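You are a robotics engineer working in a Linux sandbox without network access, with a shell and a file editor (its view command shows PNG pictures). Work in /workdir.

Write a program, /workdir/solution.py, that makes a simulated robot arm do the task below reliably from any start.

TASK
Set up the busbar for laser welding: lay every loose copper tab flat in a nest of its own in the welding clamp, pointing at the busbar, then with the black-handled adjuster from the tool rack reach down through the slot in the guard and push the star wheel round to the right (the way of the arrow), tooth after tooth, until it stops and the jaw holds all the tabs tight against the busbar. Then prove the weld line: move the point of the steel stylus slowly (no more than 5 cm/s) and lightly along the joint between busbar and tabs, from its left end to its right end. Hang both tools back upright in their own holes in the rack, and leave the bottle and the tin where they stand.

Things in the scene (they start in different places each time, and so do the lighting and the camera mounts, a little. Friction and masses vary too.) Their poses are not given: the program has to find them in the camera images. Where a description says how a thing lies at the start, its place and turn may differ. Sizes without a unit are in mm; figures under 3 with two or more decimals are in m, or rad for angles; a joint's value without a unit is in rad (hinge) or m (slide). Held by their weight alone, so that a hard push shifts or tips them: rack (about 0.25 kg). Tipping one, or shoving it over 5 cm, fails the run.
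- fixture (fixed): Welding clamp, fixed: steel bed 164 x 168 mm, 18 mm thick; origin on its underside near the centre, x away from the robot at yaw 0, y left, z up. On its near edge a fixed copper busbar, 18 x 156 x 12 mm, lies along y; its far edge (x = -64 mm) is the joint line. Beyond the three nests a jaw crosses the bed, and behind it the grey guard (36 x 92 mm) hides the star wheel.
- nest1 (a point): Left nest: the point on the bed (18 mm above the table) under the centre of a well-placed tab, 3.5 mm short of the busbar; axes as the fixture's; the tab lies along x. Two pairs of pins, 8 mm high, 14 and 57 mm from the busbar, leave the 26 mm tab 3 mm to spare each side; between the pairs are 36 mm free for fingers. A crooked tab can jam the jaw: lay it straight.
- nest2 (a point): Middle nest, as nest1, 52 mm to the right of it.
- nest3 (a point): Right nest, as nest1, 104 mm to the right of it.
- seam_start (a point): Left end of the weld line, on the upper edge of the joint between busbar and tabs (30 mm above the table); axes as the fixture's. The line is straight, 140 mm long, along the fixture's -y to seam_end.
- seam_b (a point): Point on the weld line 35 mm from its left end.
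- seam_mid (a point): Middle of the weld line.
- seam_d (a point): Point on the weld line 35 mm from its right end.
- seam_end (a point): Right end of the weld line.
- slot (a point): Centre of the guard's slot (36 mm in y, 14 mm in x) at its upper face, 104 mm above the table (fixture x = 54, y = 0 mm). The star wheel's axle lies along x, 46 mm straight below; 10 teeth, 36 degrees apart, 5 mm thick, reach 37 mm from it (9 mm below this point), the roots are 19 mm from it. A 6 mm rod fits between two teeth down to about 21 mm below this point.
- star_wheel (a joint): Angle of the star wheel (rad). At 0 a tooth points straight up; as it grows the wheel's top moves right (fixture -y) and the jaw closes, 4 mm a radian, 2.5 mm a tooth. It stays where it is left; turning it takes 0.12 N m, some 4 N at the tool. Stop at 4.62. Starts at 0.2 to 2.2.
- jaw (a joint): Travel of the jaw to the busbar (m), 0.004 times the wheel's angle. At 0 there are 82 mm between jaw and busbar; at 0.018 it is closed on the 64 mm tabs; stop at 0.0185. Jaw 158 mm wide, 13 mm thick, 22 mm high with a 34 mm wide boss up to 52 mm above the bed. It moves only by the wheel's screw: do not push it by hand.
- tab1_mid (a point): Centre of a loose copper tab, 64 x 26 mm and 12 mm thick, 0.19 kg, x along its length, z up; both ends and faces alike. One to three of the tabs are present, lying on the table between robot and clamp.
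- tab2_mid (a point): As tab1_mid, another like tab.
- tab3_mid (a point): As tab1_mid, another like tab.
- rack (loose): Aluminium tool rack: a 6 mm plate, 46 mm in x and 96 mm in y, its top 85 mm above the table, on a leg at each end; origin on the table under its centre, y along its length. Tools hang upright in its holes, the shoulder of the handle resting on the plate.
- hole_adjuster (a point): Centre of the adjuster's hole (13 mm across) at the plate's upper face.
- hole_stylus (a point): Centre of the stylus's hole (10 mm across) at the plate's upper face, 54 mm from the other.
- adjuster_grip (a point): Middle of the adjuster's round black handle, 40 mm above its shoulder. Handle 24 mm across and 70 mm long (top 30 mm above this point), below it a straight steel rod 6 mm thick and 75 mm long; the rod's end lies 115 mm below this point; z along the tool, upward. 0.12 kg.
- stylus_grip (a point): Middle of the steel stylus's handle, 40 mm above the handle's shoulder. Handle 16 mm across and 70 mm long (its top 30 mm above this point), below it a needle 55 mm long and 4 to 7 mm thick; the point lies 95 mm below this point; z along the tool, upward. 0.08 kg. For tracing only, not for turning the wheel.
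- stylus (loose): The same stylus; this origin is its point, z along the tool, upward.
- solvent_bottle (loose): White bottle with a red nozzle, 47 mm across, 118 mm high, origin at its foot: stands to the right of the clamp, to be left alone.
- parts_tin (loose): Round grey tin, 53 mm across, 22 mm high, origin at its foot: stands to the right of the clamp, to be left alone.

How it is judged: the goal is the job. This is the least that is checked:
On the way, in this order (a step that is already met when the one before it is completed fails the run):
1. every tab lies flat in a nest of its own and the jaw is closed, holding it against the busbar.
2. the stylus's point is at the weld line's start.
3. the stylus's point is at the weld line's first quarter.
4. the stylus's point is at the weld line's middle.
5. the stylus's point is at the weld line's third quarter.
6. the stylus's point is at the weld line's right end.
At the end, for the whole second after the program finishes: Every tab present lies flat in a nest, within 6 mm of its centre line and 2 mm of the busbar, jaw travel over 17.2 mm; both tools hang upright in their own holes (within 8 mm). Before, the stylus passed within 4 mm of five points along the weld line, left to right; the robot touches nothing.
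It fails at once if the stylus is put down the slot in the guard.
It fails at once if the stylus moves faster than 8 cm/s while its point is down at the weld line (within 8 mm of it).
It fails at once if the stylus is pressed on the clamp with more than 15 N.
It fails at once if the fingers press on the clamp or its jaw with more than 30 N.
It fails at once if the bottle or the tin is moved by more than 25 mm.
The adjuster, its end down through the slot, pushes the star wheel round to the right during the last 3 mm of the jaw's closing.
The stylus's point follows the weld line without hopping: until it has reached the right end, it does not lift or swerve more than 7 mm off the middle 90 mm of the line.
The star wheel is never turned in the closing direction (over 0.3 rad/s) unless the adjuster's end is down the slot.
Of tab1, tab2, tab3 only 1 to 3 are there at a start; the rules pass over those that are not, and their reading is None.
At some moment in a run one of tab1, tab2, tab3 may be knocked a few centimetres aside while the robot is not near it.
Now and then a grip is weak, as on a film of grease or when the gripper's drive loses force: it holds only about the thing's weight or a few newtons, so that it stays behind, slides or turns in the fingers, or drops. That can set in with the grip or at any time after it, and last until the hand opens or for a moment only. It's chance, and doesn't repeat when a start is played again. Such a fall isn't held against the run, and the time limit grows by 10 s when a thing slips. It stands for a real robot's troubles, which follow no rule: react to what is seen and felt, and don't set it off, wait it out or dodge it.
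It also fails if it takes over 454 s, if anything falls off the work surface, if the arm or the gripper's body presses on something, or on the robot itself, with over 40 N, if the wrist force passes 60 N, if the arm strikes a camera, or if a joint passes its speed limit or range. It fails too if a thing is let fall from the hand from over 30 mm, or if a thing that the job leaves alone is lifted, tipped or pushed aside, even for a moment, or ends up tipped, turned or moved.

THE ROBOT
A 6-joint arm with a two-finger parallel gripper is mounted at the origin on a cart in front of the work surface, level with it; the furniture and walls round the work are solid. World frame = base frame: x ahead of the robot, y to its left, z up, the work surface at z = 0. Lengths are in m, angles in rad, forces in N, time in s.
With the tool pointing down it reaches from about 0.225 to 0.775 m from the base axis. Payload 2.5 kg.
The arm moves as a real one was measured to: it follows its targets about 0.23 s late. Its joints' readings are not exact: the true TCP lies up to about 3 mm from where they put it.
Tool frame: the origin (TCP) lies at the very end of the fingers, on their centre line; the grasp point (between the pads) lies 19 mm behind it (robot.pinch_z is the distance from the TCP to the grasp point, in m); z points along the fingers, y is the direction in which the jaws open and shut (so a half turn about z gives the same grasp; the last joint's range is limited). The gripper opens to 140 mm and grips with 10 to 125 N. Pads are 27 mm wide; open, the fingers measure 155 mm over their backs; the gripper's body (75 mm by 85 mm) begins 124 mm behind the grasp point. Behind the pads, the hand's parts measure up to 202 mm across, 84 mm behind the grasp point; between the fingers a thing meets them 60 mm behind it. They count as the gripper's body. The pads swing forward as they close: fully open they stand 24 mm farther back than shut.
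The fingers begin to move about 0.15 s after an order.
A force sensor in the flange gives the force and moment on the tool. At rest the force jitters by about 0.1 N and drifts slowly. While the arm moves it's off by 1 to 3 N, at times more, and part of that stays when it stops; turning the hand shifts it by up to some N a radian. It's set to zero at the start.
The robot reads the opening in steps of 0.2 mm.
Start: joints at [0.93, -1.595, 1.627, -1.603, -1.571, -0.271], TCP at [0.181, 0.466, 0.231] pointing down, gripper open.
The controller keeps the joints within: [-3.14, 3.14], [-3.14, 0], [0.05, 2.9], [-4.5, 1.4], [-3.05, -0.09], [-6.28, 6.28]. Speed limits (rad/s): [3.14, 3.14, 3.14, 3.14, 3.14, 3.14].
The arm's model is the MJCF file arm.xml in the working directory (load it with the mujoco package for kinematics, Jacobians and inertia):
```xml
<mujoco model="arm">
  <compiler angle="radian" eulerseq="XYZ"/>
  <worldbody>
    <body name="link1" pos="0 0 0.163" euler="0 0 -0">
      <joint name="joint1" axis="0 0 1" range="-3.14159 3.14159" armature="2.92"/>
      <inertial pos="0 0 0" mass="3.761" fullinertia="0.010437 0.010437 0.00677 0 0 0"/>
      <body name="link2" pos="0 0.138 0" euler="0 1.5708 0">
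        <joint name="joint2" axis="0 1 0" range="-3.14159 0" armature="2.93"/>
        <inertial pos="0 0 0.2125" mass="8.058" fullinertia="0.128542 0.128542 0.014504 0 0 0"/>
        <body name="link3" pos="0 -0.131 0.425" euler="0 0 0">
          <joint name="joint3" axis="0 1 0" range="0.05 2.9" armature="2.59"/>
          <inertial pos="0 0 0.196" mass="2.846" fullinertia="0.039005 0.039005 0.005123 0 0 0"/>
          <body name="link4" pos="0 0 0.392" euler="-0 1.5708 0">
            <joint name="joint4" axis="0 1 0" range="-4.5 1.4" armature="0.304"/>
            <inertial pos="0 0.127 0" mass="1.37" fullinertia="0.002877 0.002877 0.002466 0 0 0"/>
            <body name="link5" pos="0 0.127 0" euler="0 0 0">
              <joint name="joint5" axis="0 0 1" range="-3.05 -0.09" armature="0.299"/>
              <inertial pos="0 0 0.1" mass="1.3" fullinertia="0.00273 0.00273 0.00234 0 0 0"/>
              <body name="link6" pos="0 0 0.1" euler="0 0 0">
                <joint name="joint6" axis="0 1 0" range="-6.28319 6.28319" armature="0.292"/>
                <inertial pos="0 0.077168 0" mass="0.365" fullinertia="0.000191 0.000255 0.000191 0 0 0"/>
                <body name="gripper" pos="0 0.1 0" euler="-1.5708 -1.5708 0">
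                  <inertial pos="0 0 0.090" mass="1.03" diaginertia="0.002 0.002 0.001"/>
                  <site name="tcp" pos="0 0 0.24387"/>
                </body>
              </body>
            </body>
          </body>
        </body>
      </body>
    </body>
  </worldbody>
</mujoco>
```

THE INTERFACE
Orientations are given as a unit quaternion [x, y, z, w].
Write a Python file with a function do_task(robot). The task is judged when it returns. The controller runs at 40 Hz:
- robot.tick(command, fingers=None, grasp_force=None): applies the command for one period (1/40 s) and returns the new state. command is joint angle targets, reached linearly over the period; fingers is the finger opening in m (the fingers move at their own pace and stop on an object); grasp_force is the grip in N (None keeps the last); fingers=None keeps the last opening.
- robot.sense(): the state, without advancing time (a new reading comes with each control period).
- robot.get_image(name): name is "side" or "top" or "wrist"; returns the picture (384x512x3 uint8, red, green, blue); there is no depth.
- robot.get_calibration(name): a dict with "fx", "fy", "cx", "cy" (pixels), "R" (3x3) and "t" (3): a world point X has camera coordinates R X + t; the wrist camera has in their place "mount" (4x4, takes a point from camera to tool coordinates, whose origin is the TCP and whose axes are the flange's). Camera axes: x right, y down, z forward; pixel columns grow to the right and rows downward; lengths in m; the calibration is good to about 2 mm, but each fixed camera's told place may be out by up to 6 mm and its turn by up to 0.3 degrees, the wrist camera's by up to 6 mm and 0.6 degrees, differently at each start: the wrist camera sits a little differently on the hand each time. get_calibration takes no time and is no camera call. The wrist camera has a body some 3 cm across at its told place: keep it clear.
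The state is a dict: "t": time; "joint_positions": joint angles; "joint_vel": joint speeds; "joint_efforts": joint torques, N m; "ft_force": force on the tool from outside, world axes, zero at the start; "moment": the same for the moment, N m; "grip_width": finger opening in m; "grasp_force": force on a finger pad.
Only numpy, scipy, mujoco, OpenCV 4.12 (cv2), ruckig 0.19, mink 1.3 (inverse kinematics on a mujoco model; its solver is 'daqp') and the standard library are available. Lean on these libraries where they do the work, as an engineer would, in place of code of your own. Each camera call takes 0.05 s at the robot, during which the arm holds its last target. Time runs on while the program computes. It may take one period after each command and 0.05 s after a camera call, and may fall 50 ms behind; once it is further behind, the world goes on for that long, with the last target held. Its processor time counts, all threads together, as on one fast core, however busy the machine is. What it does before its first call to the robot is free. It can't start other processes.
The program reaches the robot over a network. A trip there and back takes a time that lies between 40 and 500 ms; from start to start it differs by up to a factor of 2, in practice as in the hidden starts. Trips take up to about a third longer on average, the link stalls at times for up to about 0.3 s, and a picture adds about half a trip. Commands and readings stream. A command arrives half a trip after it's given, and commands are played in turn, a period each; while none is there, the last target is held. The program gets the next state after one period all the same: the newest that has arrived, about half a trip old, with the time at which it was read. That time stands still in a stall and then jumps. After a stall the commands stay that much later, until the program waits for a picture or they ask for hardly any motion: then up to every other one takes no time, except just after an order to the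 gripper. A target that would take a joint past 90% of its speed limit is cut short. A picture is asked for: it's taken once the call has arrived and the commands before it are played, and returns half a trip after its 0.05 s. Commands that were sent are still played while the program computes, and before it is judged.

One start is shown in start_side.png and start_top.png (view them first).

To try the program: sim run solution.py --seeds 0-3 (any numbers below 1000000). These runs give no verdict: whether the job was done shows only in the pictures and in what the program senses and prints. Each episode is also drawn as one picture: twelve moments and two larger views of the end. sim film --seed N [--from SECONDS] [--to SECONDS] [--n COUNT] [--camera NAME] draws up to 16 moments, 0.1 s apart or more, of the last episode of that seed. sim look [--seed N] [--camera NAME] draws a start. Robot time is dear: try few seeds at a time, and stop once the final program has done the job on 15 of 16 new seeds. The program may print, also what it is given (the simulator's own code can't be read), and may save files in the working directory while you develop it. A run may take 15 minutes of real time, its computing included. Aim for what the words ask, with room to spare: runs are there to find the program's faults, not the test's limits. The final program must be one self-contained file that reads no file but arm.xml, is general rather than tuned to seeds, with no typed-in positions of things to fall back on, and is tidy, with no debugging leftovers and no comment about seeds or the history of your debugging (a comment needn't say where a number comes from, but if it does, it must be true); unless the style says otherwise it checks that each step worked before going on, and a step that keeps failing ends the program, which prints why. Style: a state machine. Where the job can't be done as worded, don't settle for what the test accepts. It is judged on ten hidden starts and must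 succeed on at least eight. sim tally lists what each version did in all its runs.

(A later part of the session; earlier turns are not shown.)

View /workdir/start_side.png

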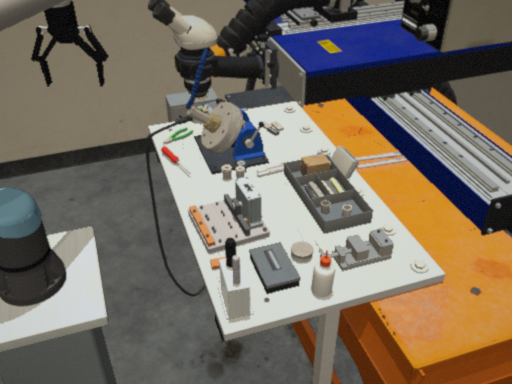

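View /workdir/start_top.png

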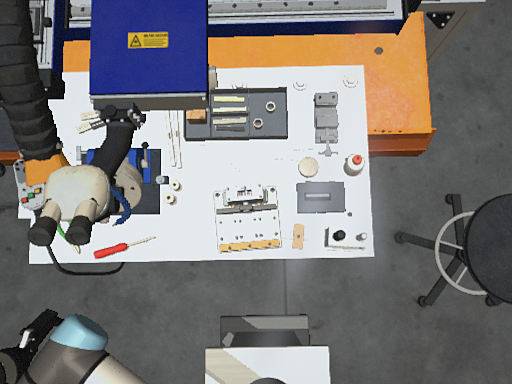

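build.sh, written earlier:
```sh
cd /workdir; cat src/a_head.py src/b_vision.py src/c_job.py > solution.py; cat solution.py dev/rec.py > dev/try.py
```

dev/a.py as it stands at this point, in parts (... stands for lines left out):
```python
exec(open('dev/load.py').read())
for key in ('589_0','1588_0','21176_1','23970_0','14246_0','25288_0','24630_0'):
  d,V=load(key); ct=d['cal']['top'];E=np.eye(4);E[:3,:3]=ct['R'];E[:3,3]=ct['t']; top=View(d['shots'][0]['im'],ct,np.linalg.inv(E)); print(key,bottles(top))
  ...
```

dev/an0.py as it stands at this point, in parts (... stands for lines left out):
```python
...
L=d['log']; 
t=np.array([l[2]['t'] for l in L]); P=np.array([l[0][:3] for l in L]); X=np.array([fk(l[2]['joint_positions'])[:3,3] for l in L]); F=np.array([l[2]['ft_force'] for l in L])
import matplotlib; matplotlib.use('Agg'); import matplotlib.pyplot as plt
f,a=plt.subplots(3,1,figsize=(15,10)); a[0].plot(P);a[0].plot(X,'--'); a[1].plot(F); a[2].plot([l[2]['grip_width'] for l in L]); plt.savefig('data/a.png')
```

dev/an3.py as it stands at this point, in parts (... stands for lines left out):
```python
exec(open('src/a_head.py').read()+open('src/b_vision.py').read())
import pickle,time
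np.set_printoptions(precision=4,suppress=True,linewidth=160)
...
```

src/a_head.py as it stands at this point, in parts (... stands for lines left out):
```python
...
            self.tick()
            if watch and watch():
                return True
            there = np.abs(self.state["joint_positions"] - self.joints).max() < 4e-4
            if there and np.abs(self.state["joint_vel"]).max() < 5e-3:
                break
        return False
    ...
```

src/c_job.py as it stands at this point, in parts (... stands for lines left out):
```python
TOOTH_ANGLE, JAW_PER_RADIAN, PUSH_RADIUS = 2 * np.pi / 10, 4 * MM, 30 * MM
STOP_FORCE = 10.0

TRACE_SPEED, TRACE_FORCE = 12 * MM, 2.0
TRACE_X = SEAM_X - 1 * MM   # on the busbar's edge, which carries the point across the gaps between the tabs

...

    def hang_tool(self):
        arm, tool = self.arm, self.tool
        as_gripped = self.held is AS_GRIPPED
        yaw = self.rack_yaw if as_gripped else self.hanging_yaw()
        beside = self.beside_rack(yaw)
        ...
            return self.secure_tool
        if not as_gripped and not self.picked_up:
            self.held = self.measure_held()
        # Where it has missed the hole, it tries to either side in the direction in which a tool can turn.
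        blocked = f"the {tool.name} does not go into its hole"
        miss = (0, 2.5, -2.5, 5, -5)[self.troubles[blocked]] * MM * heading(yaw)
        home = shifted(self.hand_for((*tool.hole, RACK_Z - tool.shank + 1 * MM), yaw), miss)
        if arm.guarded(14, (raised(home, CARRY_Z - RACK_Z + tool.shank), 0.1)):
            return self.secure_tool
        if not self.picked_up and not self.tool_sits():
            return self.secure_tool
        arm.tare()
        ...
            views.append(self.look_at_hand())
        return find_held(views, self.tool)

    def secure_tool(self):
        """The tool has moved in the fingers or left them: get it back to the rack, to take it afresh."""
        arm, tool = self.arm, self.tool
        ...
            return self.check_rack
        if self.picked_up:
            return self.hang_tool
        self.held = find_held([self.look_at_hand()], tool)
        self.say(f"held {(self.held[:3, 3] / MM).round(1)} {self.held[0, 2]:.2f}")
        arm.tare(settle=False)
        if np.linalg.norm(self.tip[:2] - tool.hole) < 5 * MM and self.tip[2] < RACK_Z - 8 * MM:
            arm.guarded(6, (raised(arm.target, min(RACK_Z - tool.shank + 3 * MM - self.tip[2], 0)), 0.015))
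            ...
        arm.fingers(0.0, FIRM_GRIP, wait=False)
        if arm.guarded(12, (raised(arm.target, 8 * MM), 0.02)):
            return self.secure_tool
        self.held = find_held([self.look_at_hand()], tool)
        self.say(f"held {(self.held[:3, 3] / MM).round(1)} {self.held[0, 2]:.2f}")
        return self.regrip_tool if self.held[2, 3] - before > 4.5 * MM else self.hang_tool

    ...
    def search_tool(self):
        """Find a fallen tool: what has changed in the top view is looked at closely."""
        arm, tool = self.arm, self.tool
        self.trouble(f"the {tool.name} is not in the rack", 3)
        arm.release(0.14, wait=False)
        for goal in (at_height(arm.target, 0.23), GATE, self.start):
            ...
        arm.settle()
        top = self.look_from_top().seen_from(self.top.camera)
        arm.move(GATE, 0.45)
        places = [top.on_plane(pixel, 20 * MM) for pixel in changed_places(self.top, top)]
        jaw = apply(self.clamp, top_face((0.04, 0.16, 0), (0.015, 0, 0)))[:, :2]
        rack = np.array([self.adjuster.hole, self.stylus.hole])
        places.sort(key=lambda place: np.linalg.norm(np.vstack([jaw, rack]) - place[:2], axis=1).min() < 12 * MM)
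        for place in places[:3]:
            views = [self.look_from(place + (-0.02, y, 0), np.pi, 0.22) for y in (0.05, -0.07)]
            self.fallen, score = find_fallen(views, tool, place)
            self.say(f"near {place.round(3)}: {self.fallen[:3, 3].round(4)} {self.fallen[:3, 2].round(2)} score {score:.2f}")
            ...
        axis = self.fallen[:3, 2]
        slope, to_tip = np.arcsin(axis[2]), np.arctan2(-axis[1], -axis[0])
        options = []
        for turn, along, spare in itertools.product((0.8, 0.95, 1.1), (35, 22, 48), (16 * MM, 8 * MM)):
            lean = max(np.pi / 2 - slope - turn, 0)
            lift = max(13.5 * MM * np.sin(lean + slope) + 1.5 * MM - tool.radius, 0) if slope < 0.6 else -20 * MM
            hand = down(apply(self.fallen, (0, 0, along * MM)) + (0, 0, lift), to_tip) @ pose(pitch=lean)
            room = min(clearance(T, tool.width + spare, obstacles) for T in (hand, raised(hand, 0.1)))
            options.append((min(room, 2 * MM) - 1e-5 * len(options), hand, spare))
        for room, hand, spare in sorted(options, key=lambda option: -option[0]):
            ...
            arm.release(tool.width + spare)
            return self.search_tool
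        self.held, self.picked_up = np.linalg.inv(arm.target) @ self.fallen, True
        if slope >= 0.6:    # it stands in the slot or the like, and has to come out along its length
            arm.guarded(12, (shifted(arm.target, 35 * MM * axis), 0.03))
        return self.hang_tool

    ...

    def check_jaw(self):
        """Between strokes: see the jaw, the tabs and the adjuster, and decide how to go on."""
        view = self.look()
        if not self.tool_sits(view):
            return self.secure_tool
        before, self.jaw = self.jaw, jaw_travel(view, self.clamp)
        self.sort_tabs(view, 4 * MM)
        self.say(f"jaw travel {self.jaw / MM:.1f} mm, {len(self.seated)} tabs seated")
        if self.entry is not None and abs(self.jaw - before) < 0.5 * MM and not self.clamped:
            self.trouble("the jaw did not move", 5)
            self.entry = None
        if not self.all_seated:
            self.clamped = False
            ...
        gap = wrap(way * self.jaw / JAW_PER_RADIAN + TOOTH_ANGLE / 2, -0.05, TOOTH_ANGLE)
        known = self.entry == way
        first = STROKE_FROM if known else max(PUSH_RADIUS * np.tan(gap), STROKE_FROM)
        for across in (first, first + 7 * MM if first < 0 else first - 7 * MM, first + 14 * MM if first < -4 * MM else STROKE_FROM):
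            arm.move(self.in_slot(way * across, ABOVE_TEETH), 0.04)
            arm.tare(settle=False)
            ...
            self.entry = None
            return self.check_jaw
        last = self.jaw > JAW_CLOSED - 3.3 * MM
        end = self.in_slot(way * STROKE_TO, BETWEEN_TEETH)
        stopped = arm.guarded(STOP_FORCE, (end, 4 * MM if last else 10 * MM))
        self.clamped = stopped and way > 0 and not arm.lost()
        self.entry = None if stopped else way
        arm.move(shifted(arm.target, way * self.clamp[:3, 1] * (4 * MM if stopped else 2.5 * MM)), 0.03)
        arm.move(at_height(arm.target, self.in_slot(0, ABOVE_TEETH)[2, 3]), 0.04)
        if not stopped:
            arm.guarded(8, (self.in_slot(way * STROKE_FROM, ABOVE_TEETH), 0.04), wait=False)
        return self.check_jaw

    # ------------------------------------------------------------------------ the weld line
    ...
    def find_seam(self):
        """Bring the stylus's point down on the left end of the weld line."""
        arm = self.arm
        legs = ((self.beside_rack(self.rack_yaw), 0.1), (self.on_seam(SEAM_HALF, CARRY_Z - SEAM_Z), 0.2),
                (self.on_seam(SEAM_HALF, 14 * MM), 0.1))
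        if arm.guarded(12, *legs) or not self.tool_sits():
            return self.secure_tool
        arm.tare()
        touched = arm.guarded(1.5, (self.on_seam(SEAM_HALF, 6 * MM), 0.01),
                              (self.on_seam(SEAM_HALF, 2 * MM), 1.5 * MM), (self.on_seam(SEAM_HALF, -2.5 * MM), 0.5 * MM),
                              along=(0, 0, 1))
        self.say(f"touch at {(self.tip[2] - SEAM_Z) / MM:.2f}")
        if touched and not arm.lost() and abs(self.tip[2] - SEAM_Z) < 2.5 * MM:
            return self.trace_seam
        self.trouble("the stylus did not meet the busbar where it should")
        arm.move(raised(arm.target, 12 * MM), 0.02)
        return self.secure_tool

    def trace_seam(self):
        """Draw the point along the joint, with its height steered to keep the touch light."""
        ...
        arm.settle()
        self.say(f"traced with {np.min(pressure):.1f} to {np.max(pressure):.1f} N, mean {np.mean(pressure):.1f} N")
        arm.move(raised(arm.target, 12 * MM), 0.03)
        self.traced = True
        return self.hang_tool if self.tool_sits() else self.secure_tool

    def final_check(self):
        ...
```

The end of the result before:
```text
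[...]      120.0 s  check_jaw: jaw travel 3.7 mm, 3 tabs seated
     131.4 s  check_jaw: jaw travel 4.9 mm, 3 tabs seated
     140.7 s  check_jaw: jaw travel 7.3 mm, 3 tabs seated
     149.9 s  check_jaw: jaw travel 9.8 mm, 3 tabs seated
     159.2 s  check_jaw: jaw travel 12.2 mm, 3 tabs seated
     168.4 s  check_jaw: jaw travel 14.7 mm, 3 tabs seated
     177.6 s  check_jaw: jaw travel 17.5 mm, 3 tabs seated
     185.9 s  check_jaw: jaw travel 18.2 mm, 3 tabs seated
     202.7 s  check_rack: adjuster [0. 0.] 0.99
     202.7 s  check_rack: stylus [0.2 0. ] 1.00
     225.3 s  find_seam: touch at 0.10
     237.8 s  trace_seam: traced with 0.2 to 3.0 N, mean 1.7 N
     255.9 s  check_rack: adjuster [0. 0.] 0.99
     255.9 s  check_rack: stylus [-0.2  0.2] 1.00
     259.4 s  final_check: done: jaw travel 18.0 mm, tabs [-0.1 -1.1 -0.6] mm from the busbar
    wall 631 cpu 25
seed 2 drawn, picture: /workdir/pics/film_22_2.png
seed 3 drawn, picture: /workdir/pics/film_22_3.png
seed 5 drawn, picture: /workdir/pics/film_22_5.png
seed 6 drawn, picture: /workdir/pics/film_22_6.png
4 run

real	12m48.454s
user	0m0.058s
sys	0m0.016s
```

```bash
cd /workdir; sim film --seed 3 --from 47.8 --to 51 --n 12 --camera side; sim film --seed 6 --from 74 --to 137 --n 16 --camera side; cat > dev/a.py <<'E'
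exec(open('dev/load.py').read())
d,V=load('33644_0'); F=np.array([l[1]['ft_force'] for l in d['log']]); t=np.array([l[1]['t'] for l in d['log']]); n=np.linalg.norm(F,axis=1);last=-9
for i in np.flatnonzero(n>12):
    if t[i]-last>2: k=i+n[i:i+40].argmax(); print(t[k],F[k],K.forward(d['log'][k][1]['joint_positions'])[:3,3],d['log'][k][1]['grip_width'])
    last=t[i]
sel=[v for v in V if 55<v.t<75 or 197<v.t<215]
d,V=load('4513_0'); sel+=[v for v in V if 80<v.t<134]
sheet(sel,'data/m.png',(226,160,306,310),2.5,9)
traces(d,72,140,'data/b.png')
sheet([v for v in V if 150<v.t<158],'data/a.png',None,1.8,2)
E
python3 dev/a.py
```

View /workdir/pics/film_22_3.png

View /workdir/data/m.png

View /workdir/data/a.png

View /workdir/data/b.png

```text
picture: /workdir/pics/part_3_3.png
picture: /workdir/pics/part_4_6.png
164.2833 [ 0.4592 15.2114  0.8447] [0.6052 0.0197 0.169 ] 0.023424
196.5917 [-1.0917  1.916  42.555 ] [0.4977 0.1036 0.1117] 0.015127999999999999
```

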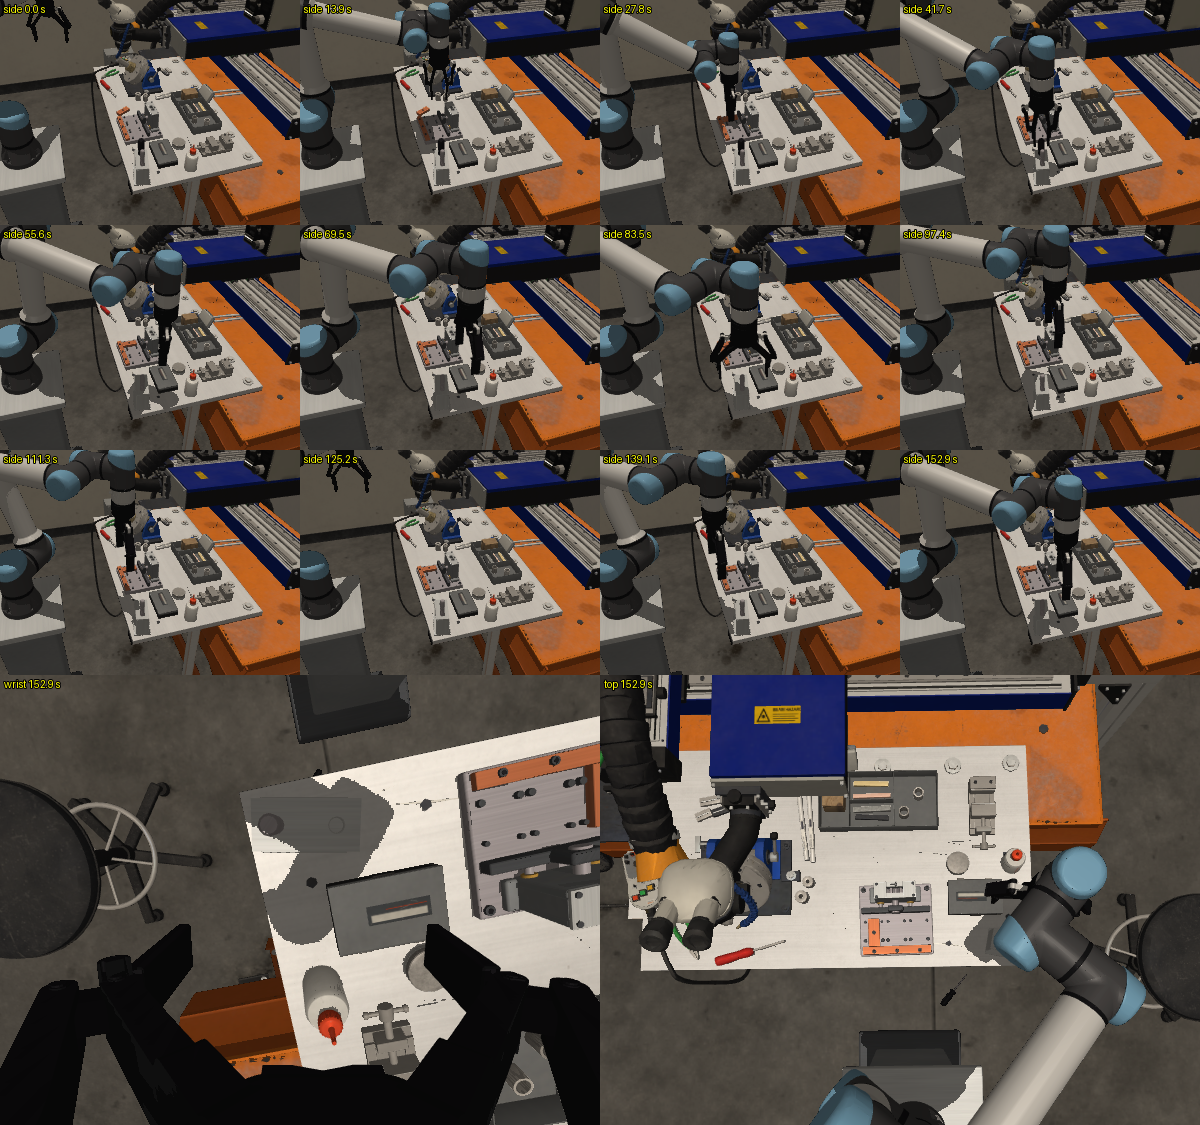

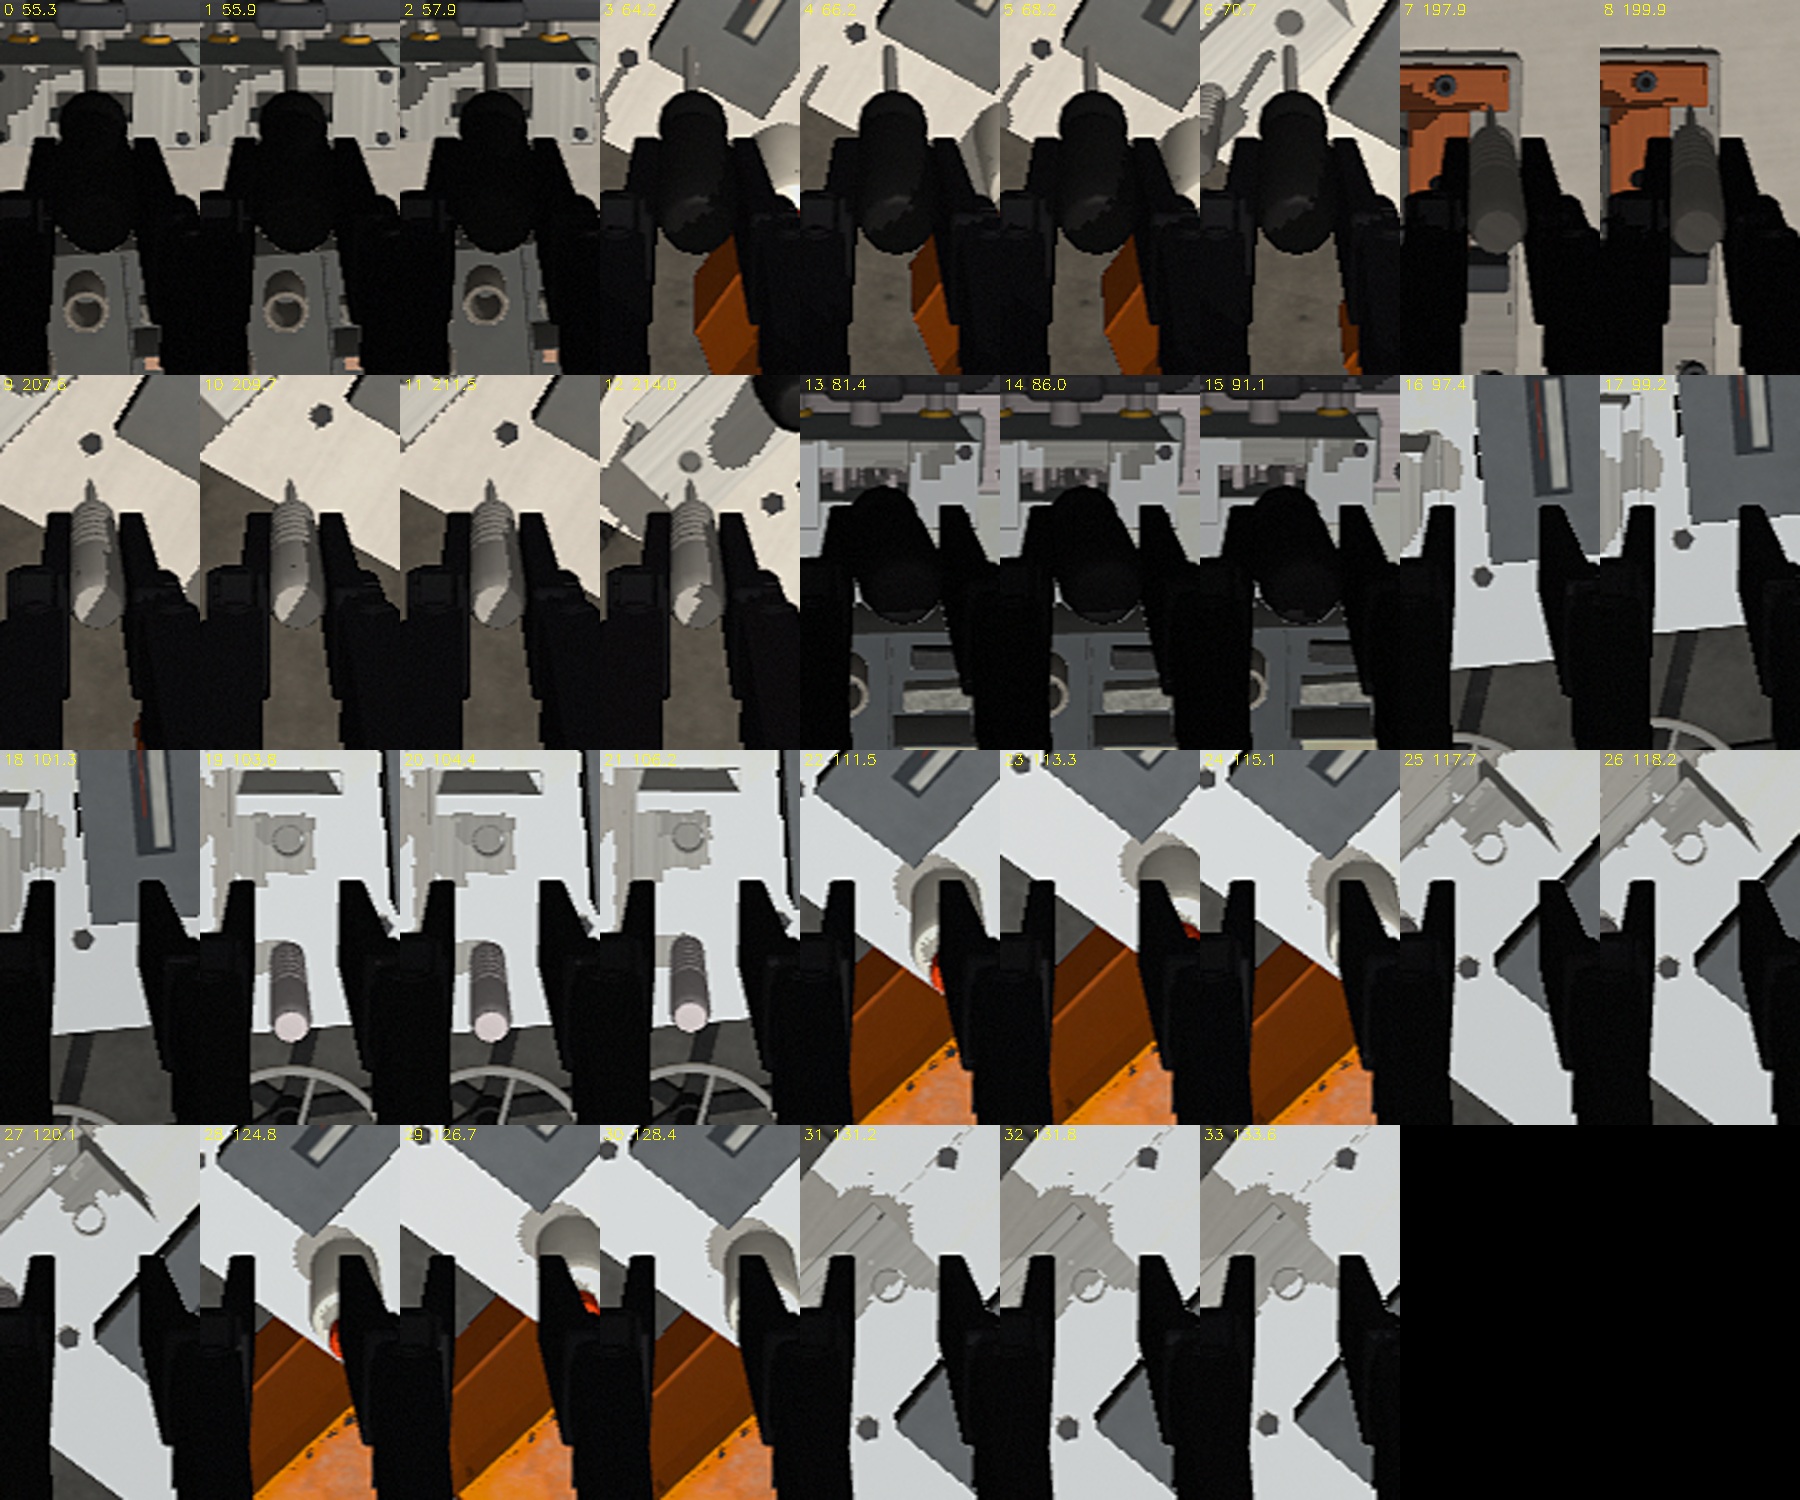

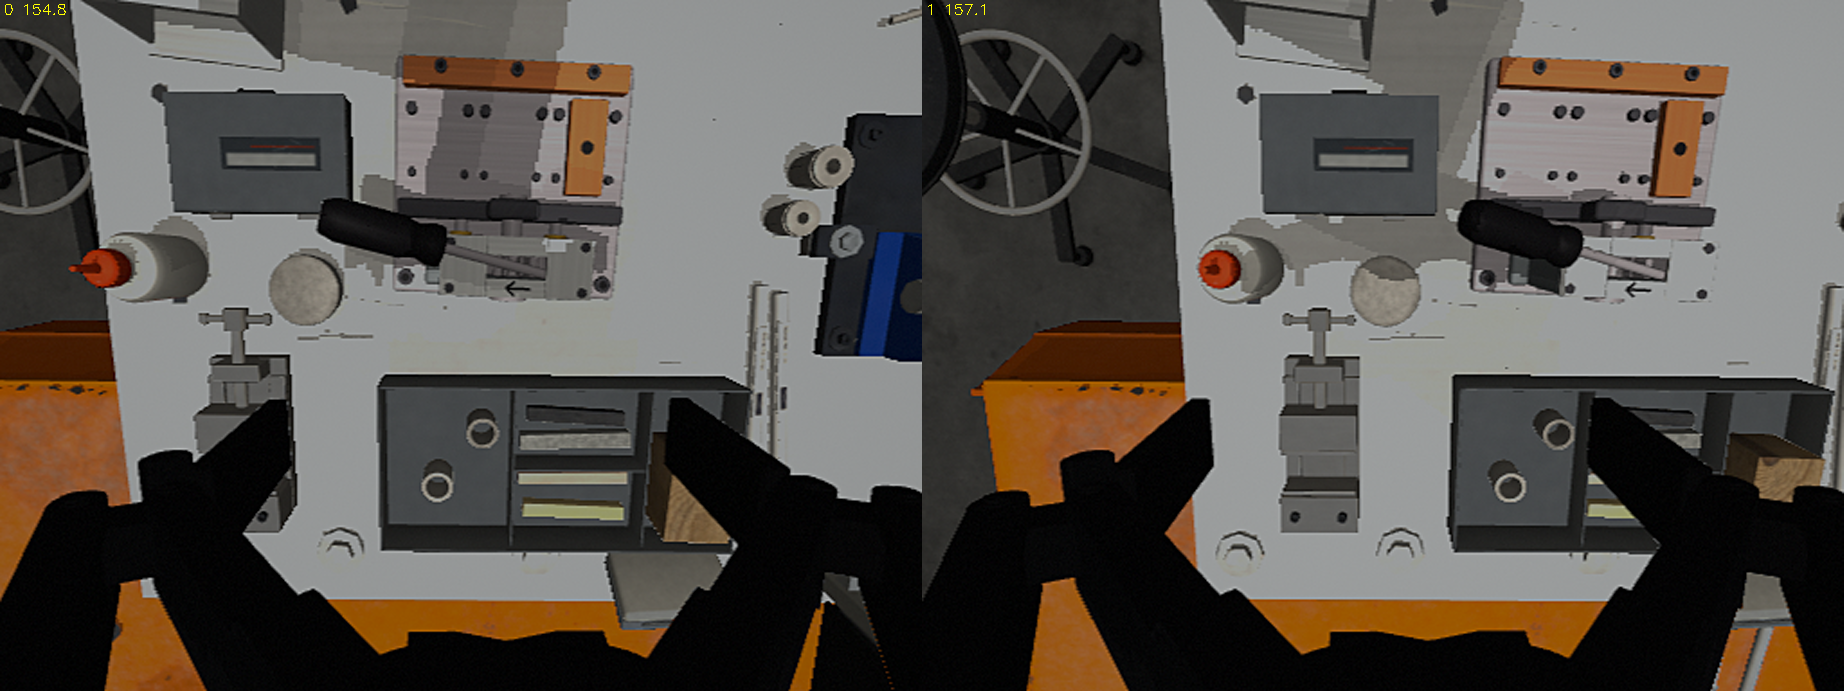

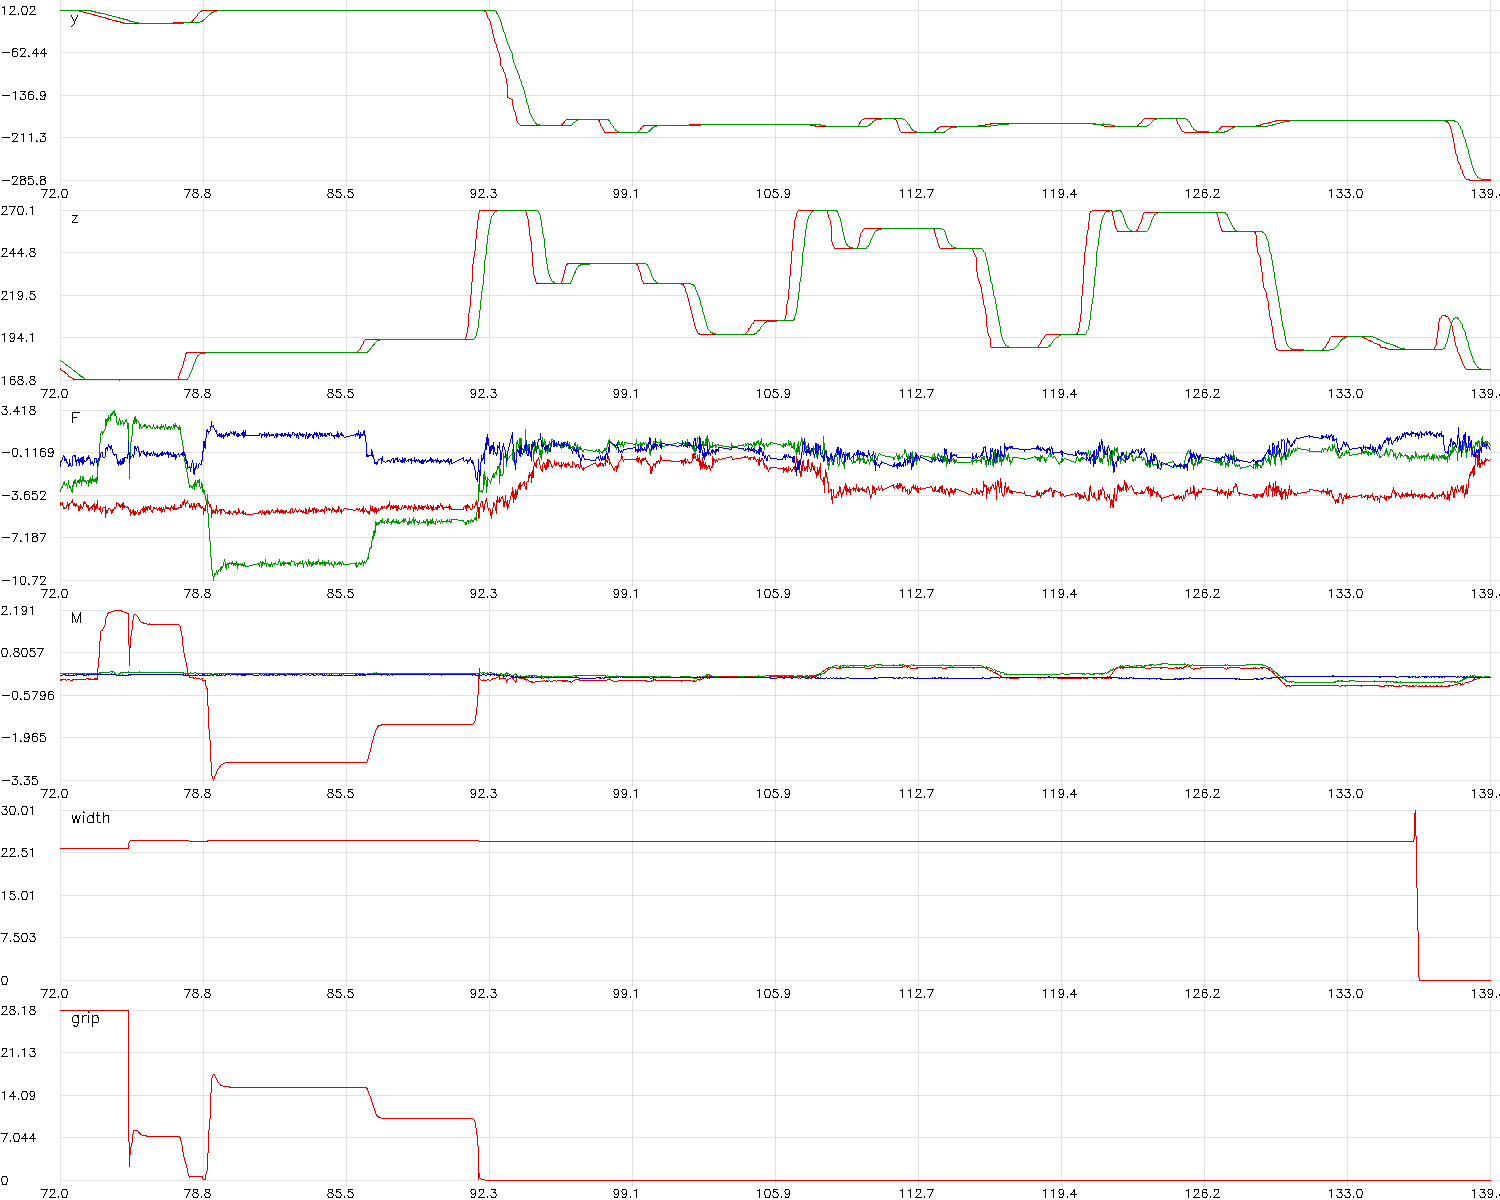

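```bash
cd /workdir; python3 - <<'E'
s=open('src/a_head.py').read()
s=s.replace('''            there = np.abs(self.state["joint_positions"] - self.joints).max() < 4e-4
            if there and''','''            # Under a load the joints give, and then only the time tells that the commands have arrived.
            there = np.abs(self.state["joint_positions"] - self.joints).max() < 4e-4
            if (there or self.state["t"] - start > 1.1) and''')
open('src/a_head.py','w').write(s)
s=open('src/c_job.py').read()
s=s.replace('''        if not stopped:
            arm.guarded(8, (self.in_slot(way * STROKE_FROM, ABOVE_TEETH), 0.04), wait=False)
''','')
a=s.index("        for across in (first,"); b=s.index("        end = self.in_slot")
s=s[:a]+'''        for tries, across in enumerate((first + np.array([0, 7, 14]) * MM - STROKE_FROM) % (21 * MM) + STROKE_FROM):
            sure = known and not tries
            arm.tare(settle=False)
            legs = ((self.in_slot(way * across, ABOVE_TEETH), 0.05), (self.in_slot(way * across, 7 * MM), 0.02),
                    (self.in_slot(way * across, BETWEEN_TEETH), 10 * MM if sure else 3.5 * MM))
            if not arm.guarded(8, *legs, wait=not sure):
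                break
            self.trouble("the adjuster came down on a tooth", 8)
            arm.move(at_height(arm.target, self.in_slot(0, ABOVE_TEETH)[2, 3]), 0.03)
            arm.settle()
        else:
            self.entry = None
            return self.check_jaw
        last = self.jaw > JAW_CLOSED - (2 * MM if known else 3.3 * MM)
'''+s[b:]
s=s.replace('''        if self.entry is not None and abs(self.jaw - before) < 0.5 * MM and not self.clamped:
            self.trouble("the jaw did not move", 5)
            self.entry = None''','''        if self.entry is not None and abs(self.jaw - before) < 0.5 * MM:
            self.trouble("the jaw has hardly moved", 5)''')
s=s.replace('''(self.on_seam(SEAM_HALF, CARRY_Z - SEAM_Z), 0.2),
                (self.on_seam(SEAM_HALF, 14 * MM), 0.1))
        if arm.guarded(12, *legs) or not self.tool_sits():
            return self.secure_tool
''','''(self.on_seam(SEAM_HALF, CARRY_Z - SEAM_Z), 0.2))
        for part in (legs, [(self.on_seam(SEAM_HALF, 14 * MM), 0.08)]):
            if arm.guarded(12, *part) or not self.tool_sits():
                return self.secure_tool
''').replace("legs = ((self.beside_rack(self.rack_yaw), 0.1), (self.on_seam(SEAM_HALF, CARRY_Z - SEAM_Z), 0.2))","legs = (self.beside_rack(self.rack_yaw), 0.1), (self.on_seam(SEAM_HALF, CARRY_Z - SEAM_Z), 0.2)")
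s=s.replace('''        self.traced = True
        return self.hang_tool if self.tool_sits() else self.secure_tool''','''        view = self.look()
        if self.tool_sits(view):
            self.traced = True
            return self.hang_tool
        # A stylus that has only slid in the fingers has kept its point on the line; one that has turned has not.
        self.traced = not arm.lost() and abs(find_held([view.seen_from(self.mount)], self.tool)[0, 2]) < 0.025
        return self.secure_tool''')
s=s.replace("TRACE_SPEED, TRACE_FORCE = 12 * MM","TRACE_SPEED, TRACE_FORCE = 15 * MM")
a=s.index("        as_gripped = self.held is"); b=s.index("        # Where it has missed")
s=s[:a]+'''        as_gripped, upright = self.held is AS_GRIPPED, abs(self.held[0, 2]) < 0.06
        yaw = self.rack_yaw if upright else self.hanging_yaw()
        beside = self.beside_rack(yaw)
        if upright:
            legs = [(raised(arm.target, max(CARRY_Z - self.tip[2], 0)), 0.08)]
        else:       # the hand has to swing, which it does well above things
            legs = [(at_height(T, max(arm.target[2, 3], 0.27)), 0.12) for T in (arm.target, beside)]
        arm.tare(settle=False)
        if arm.guarded(14, *legs, (beside, 0.2), wait=not as_gripped):
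            return self.secure_tool
        if not as_gripped and not self.picked_up:
            self.held = self.measure_held()
'''+s[b:]
s=s.replace("if not self.picked_up and not self.tool_sits():","if not self.picked_up and not still_held(self.look_at_hand(), tool, self.held):")
s=s.replace('''        self.held = find_held([self.look_at_hand()], tool)
        self.say(f"held {(self.held[:3, 3] / MM).round(1)} {self.held[0, 2]:.2f}")
''','''        self.update_held()
''')
s=s.replace('''    def secure_tool(self):''','''    def update_held(self):
        view = self.look_at_hand()
        if not still_held(view, self.tool, self.held):
            self.held = find_held([view], self.tool)
            slide, turn = self.held[2, 3] - GRIP_HEIGHT, np.arcsin(self.held[0, 2])
            self.say(f"the {self.tool.name} has slid by {slide / MM:.0f} mm and turned by {turn:.2f} rad")

    def secure_tool(self):''')
s=s.replace("views = [self.look_from(place + (-0.02, y, 0), np.pi, 0.22) for y in (0.05, -0.07)]","views = [self.look_from(place[:2] + step, np.pi, 0.22)\n                     for step in ((-0.07, 0.05), (0.04, 0.0), (-0.07, -0.07))]")
a=s.index("        for turn, along, spare in"); b=s.index("            room = min(clearance(T, tool.width + spare")
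s=s[:a]+'''        # Well above the table there may be room under it for the fingers to reach further round.
        depths = (14 * MM, 7 * MM, 0) if apply(self.fallen, (0, 0, 35 * MM))[2] > 55 * MM else (0,)
        for depth, turn, along, spare in itertools.product(depths, (0.8, 0.95, 1.1), (35, 22, 48), (16 * MM, 8 * MM)):
            lean = max(np.pi / 2 - slope - turn, 0)
            lift = max(13.5 * MM * np.sin(lean + slope) + 1.5 * MM - tool.radius, 0)
            hand = down(apply(self.fallen, (0, 0, along * MM)) + (0, 0, lift - depth), to_tip) @ pose(pitch=lean)
'''+s[b:]
s=s.replace('''        if slope >= 0.6:    # it stands in the slot or the like, and has to come out along its length
            arm.guarded(12, (shifted(arm.target, 35 * MM * axis), 0.03))''','''        if slope > 0.15:    # its tip may be caught, as in the slot, so it comes out along its length
            arm.guarded(12, (shifted(arm.target, 35 * MM * axis), 0.02))''')
s=s.replace('''        places = [top.on_plane(pixel, 20 * MM) for pixel in changed_places(self.top, top)]
''','''        places = [top.on_plane(pixel, 20 * MM) for pixel in changed_places(self.top, top)]
        places = [place for place in places if place[0] > min(home[0, 3] for home in self.tab_homes) - 70 * MM]
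''').replace('is not in the rack", 3)','is not in the rack", 2)')
open('src/c_job.py','w').write(s)
E
sh dev/build.sh; cp dev/try.py dev/inject.py; cat >> dev/inject.py <<'E'
FAULTS={4513:[('stroke',2,150,0.0245,9999),('trace_seam',1,200,0.0165,9999)]}
def _key(j): return int(abs(j.robot.get_calibration('top')['t'][0])*1e6)
_carry=Job.carry_tab; _plan=Job.plan; _slot=Job.enter_slot; _seam=Job.find_seam
TODO={33644:['pins','busbar','askew','edge','rack','bed'],21176:['wall','clampside']}
def carry_tab(self):
    todo=TODO.get(_key(self),[])
    if not todo: return _carry(self)
    what=todo.pop(0); arm=self.arm; self.troubles.clear(); print('DEPOSIT',what)
    if what=='pins': g=self.over_clamp(NEST_X,0.008,0.031)
    if what=='busbar': g=self.over_clamp(NEST_X-.012,0.052,0.035)
    if what=='askew': g=self.over_clamp(NEST_X-.004,-0.03,0.031)@pose(yaw=0.6)
    if what=='bed': g=self.over_clamp(NEST_X,-0.026,0.035)@pose(yaw=np.pi/2)
    if what=='edge': g=down((0.43,0.1,0.016),np.pi)
    if what=='rack': g=down((*(self.adjuster.stands+(0.0,0.068)),0.005),np.pi/2)
    if what=='wall': g=down((0.44,0.265,0.005),1.3*np.pi)
    if what=='clampside': g=self.over_clamp(-0.104,0.0,0.005)@pose(yaw=np.pi/2)
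    self.carry_tab_to(g)
    if what=='edge':
        g=down((0.43,0.1,0.005),np.pi); arm.move(g,.05); arm.release(0.08); arm.move(at_height(g,.05))
        h=down((0.43,0.1,0.0105),np.pi/2)@pose(pitch=.55); arm.move(at_height(h,.05)); arm.move(h,.05); arm.settle(); arm.grip(.064); arm.move(at_height(h,.05))
        h=down((0.43,0.1,0.0155),np.pi/2)@pose(pitch=-.85); arm.move(at_height(h,.05)); arm.move(h,.02); arm.settle(); arm.release(.08); arm.move(at_height(h,.08))
    else:
        arm.move(g,.03); arm.settle(); arm.release(0.033 if what=='clampside' else 0.04)
    self.loose.append(pose((*g[:2,3],.006),yaw_of(g)))
    return self.check_nests
def plan(self):
    k=_key(self)
    if k in TODO and self.all_seated or k==21176 and not TODO[k] and self.seated: return None
    if k==23970:
        self.seated={0:pose((0,0,0))}; self.loose=[]
        n=getattr(self,'n',0)
        if self.stylus.hole is not None:
            if n==2: return None
            self.clamped=n==1
    return _plan(self)
def topple(self):
    arm=self.arm; self.n=getattr(self,'n',0)+1; self.troubles.clear()
    arm.move(self.beside_rack(self.rack_yaw)); g=self.hand_for((0.40,-0.085,0.003),np.pi+(0.1 if self.n==1 else -.1)); g=pose((0.40,-0.085,0.003),yaw_of(g))@pose(pitch=-.45)@pose((0,0,self.tool.shank))@np.linalg.inv(self.held)
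    if self.n==2: g=pose((0.50,0.17,0.003),np.pi)@pose(pitch=.45)@pose((0,0,self.tool.shank))@np.linalg.inv(self.held)
    arm.move(at_height(arm.target,.24)); arm.move(at_height(g,.24)); arm.move(g,.1); arm.settle(); arm.fingers(0.05); arm.hold(1); arm.move(raised(g,.1)); arm.fingers(0.0)
    return self.secure_tool
Job.carry_tab=carry_tab; Job.plan=plan
def enter_slot(self): return topple(self) if _key(self)==23970 else _slot(self)
def find_seam(self): return topple(self) if _key(self)==23970 else _seam(self)
Job.enter_slot=enter_slot; Job.find_seam=find_seam
E
time sim run dev/inject.py --seeds 2,3,6,8
```

```text
seed 2: stopped at 129.91 s: the force at the wrist passed 60 N (129.91 s, 0.57 s of it while the program computed)
  peaks (forces smoothed over 0.04 s; joint_speed as a share of its limit): {'wrist_N': 64.9, 'joint_speed': 0.5}
  printed:
    KEY 33644_1
       0.0 s  survey: 1 tabs
      14.3 s  calibrate: clamp at [0.5517 0.0271], yaw -0.109, jaw travel 5.8 mm
    DEPOSIT pins
      35.5 s  check_nests: 0 of 1 tabs seated
    DEPOSIT busbar
      52.6 s  check_nests: 0 of 1 tabs seated
      72.0 s  set_tab_aside: a tab had to be laid aside
      75.4 s  locate_tab: a tab is not where it was
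    DEPOSIT askew
      92.6 s  check_nests: 0 of 1 tabs seated
     112.5 s  set_tab_aside: a tab had to be laid aside
    DEPOSIT edge
    wall 310 cpu 12
seed 3: stopped at 70.04 s: the arm or the gripper's body pressed on something with over 40 N (gripper body on fixture_c18) (70.04 s, 1.02 s of it while the program computed)
  peaks (forces smoothed over 0.04 s; joint_speed as a share of its limit): {'wrist_N': 47.95, 'joint_speed': 0.67}
  printed:
    KEY 23970_2
       0.0 s  survey: 1 tabs
      12.9 s  calibrate: clamp at [0.4885 0.0301], yaw 0.013, jaw travel 6.7 mm
      19.7 s  find_rack: adjuster [ 0.4298 -0.2008] (0.98), stylus [ 0.4185 -0.2535] (0.87)
      37.9 s  secure_tool: the adjuster has slipped or struck something
      41.8 s  check_rack: adjuster [ 5.2 -4.2] 0.11
      41.8 s  check_rack: stylus [0.2 0. ] 0.84
      44.7 s  check_rack: adjuster [ 5.6 -4. ] 0.07
      44.7 s  search_tool: the adjuster is not in the rack
      60.3 s  search_tool: near [ 0.475 -0.075  0.02 ]: [ 0.4546 -0.0791  0.0132] [0.99 0.08 0.08] score 0.78
      68.1 s  pick_up_tool: the fingers have met something
      69.5 s  search_tool: the adjuster is not in the rack
    wall 161 cpu 9
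seed 6: ran (319.48 s, 2.66 s of it while the program computed)
  peaks (forces smoothed over 0.04 s; joint_speed as a share of its limit): {'wrist_N': 28.52, 'joint_speed': 0.53}
  printed:
    KEY 4513_1
       0.0 s  survey: 1 tabs
      14.0 s  calibrate: clamp at [0.5553 0.0244], yaw -0.036, jaw travel 3.3 mm
      18.0 s  locate_tab: a tab is not where it was
      36.2 s  check_nests: 1 of 1 tabs seated
      42.2 s  find_rack: adjuster [ 0.4417 -0.1593] (0.99), stylus [ 0.436  -0.2129] (1.00)
      58.8 s  check_jaw: jaw travel 3.2 mm, 1 tabs seated
      68.9 s  check_jaw: jaw travel 4.6 mm, 1 tabs seated
    INJECT ('stroke', 2, 150, 0.0245, 9999) 72.6 [0.6092 0.0204 0.169 ]
      77.0 s  secure_tool: the adjuster has slipped or struck something
      77.5 s  secure_tool: the adjuster has slid by 17 mm and turned by -0.00 rad
      79.5 s  secure_tool: the adjuster has slid by 27 mm and turned by -0.00 rad
      84.0 s  secure_tool: the adjuster has slipped or struck something
     115.2 s  check_rack: adjuster [0.  0.6] 0.99
     115.2 s  check_rack: stylus [ 0.  -0.2] 1.00
     131.9 s  check_jaw: jaw travel 6.9 mm, 1 tabs seated
     140.8 s  check_jaw: jaw travel 7.2 mm, 1 tabs seated
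     140.8 s  check_jaw: the jaw has hardly moved
     148.9 s  check_jaw: jaw travel 9.8 mm, 1 tabs seated
     157.1 s  check_jaw: jaw travel 12.3 mm, 1 tabs seated
     165.2 s  check_jaw: jaw travel 14.7 mm, 1 tabs seated
     173.4 s  check_jaw: jaw travel 17.5 mm, 1 tabs seated
     182.6 s  check_jaw: jaw travel 18.2 mm, 1 tabs seated
     199.0 s  check_rack: adjuster [-0.2  0. ] 0.99
     199.0 s  check_rack: stylus [ 0.  -0.2] 1.00
     222.9 s  find_seam: touch at 0.06
    INJECT ('trace_seam', 1, 200, 0.0165, 9999) 227.8 [0.4901 0.0225 0.0939]
     233.1 s  trace_seam: traced with 0.5 to 3.2 N, mean 1.4 N
     234.9 s  secure_tool: the stylus has slipped or struck something
     235.5 s  secure_tool: the stylus has slid by 16 mm and turned by 0.10 rad
     250.8 s  secure_tool: the stylus has slipped or struck something
     251.3 s  secure_tool: the stylus has slid by 6 mm and turned by -0.22 rad
     265.4 s  secure_tool: the stylus has slipped or struck something
     266.0 s  secure_tool: the stylus has slid by -7 mm and turned by 0.04 rad
     278.1 s  secure_tool: the stylus has slipped or struck something
     278.6 s  secure_tool: the stylus has slid by 44 mm and turned by -0.03 rad
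     290.6 s  secure_tool: the stylus has slipped or struck something
     291.2 s  secure_tool: the stylus has slid by 8 mm and turned by 0.05 rad
     303.2 s  secure_tool: the stylus has slipped or struck something
     303.8 s  secure_tool: the stylus has slid by 29 mm and turned by -0.27 rad
     317.8 s  secure_tool: the stylus has slipped or struck something
     317.8 s  secure_tool: giving up: the stylus has slipped or struck something (7 times)
    wall 769 cpu 36
seed 8: stopped at 33.07 s: the force at the wrist passed 60 N (33.07 s, 0.59 s of it while the program computed)
  peaks (forces smoothed over 0.04 s; joint_speed as a share of its limit): {'wrist_N': 60.96, 'joint_speed': 0.49}
  printed:
    KEY 21176_2
       0.0 s  survey: 3 tabs
      14.3 s  calibrate: clamp at [0.5609 0.0762], yaw 0.055, jaw travel 7.0 mm
    DEPOSIT wall
    wall 77 cpu 4
seed 2 drawn, picture: /workdir/pics/film_26_2.png
seed 3 drawn, picture: /workdir/pics/film_26_3.png
seed 6 drawn, picture: /workdir/pics/film_26_6.png
seed 8 drawn, picture: /workdir/pics/film_26_8.png
4 run

real	13m12.764s
user	0m0.055s
sys	0m0.012s
```

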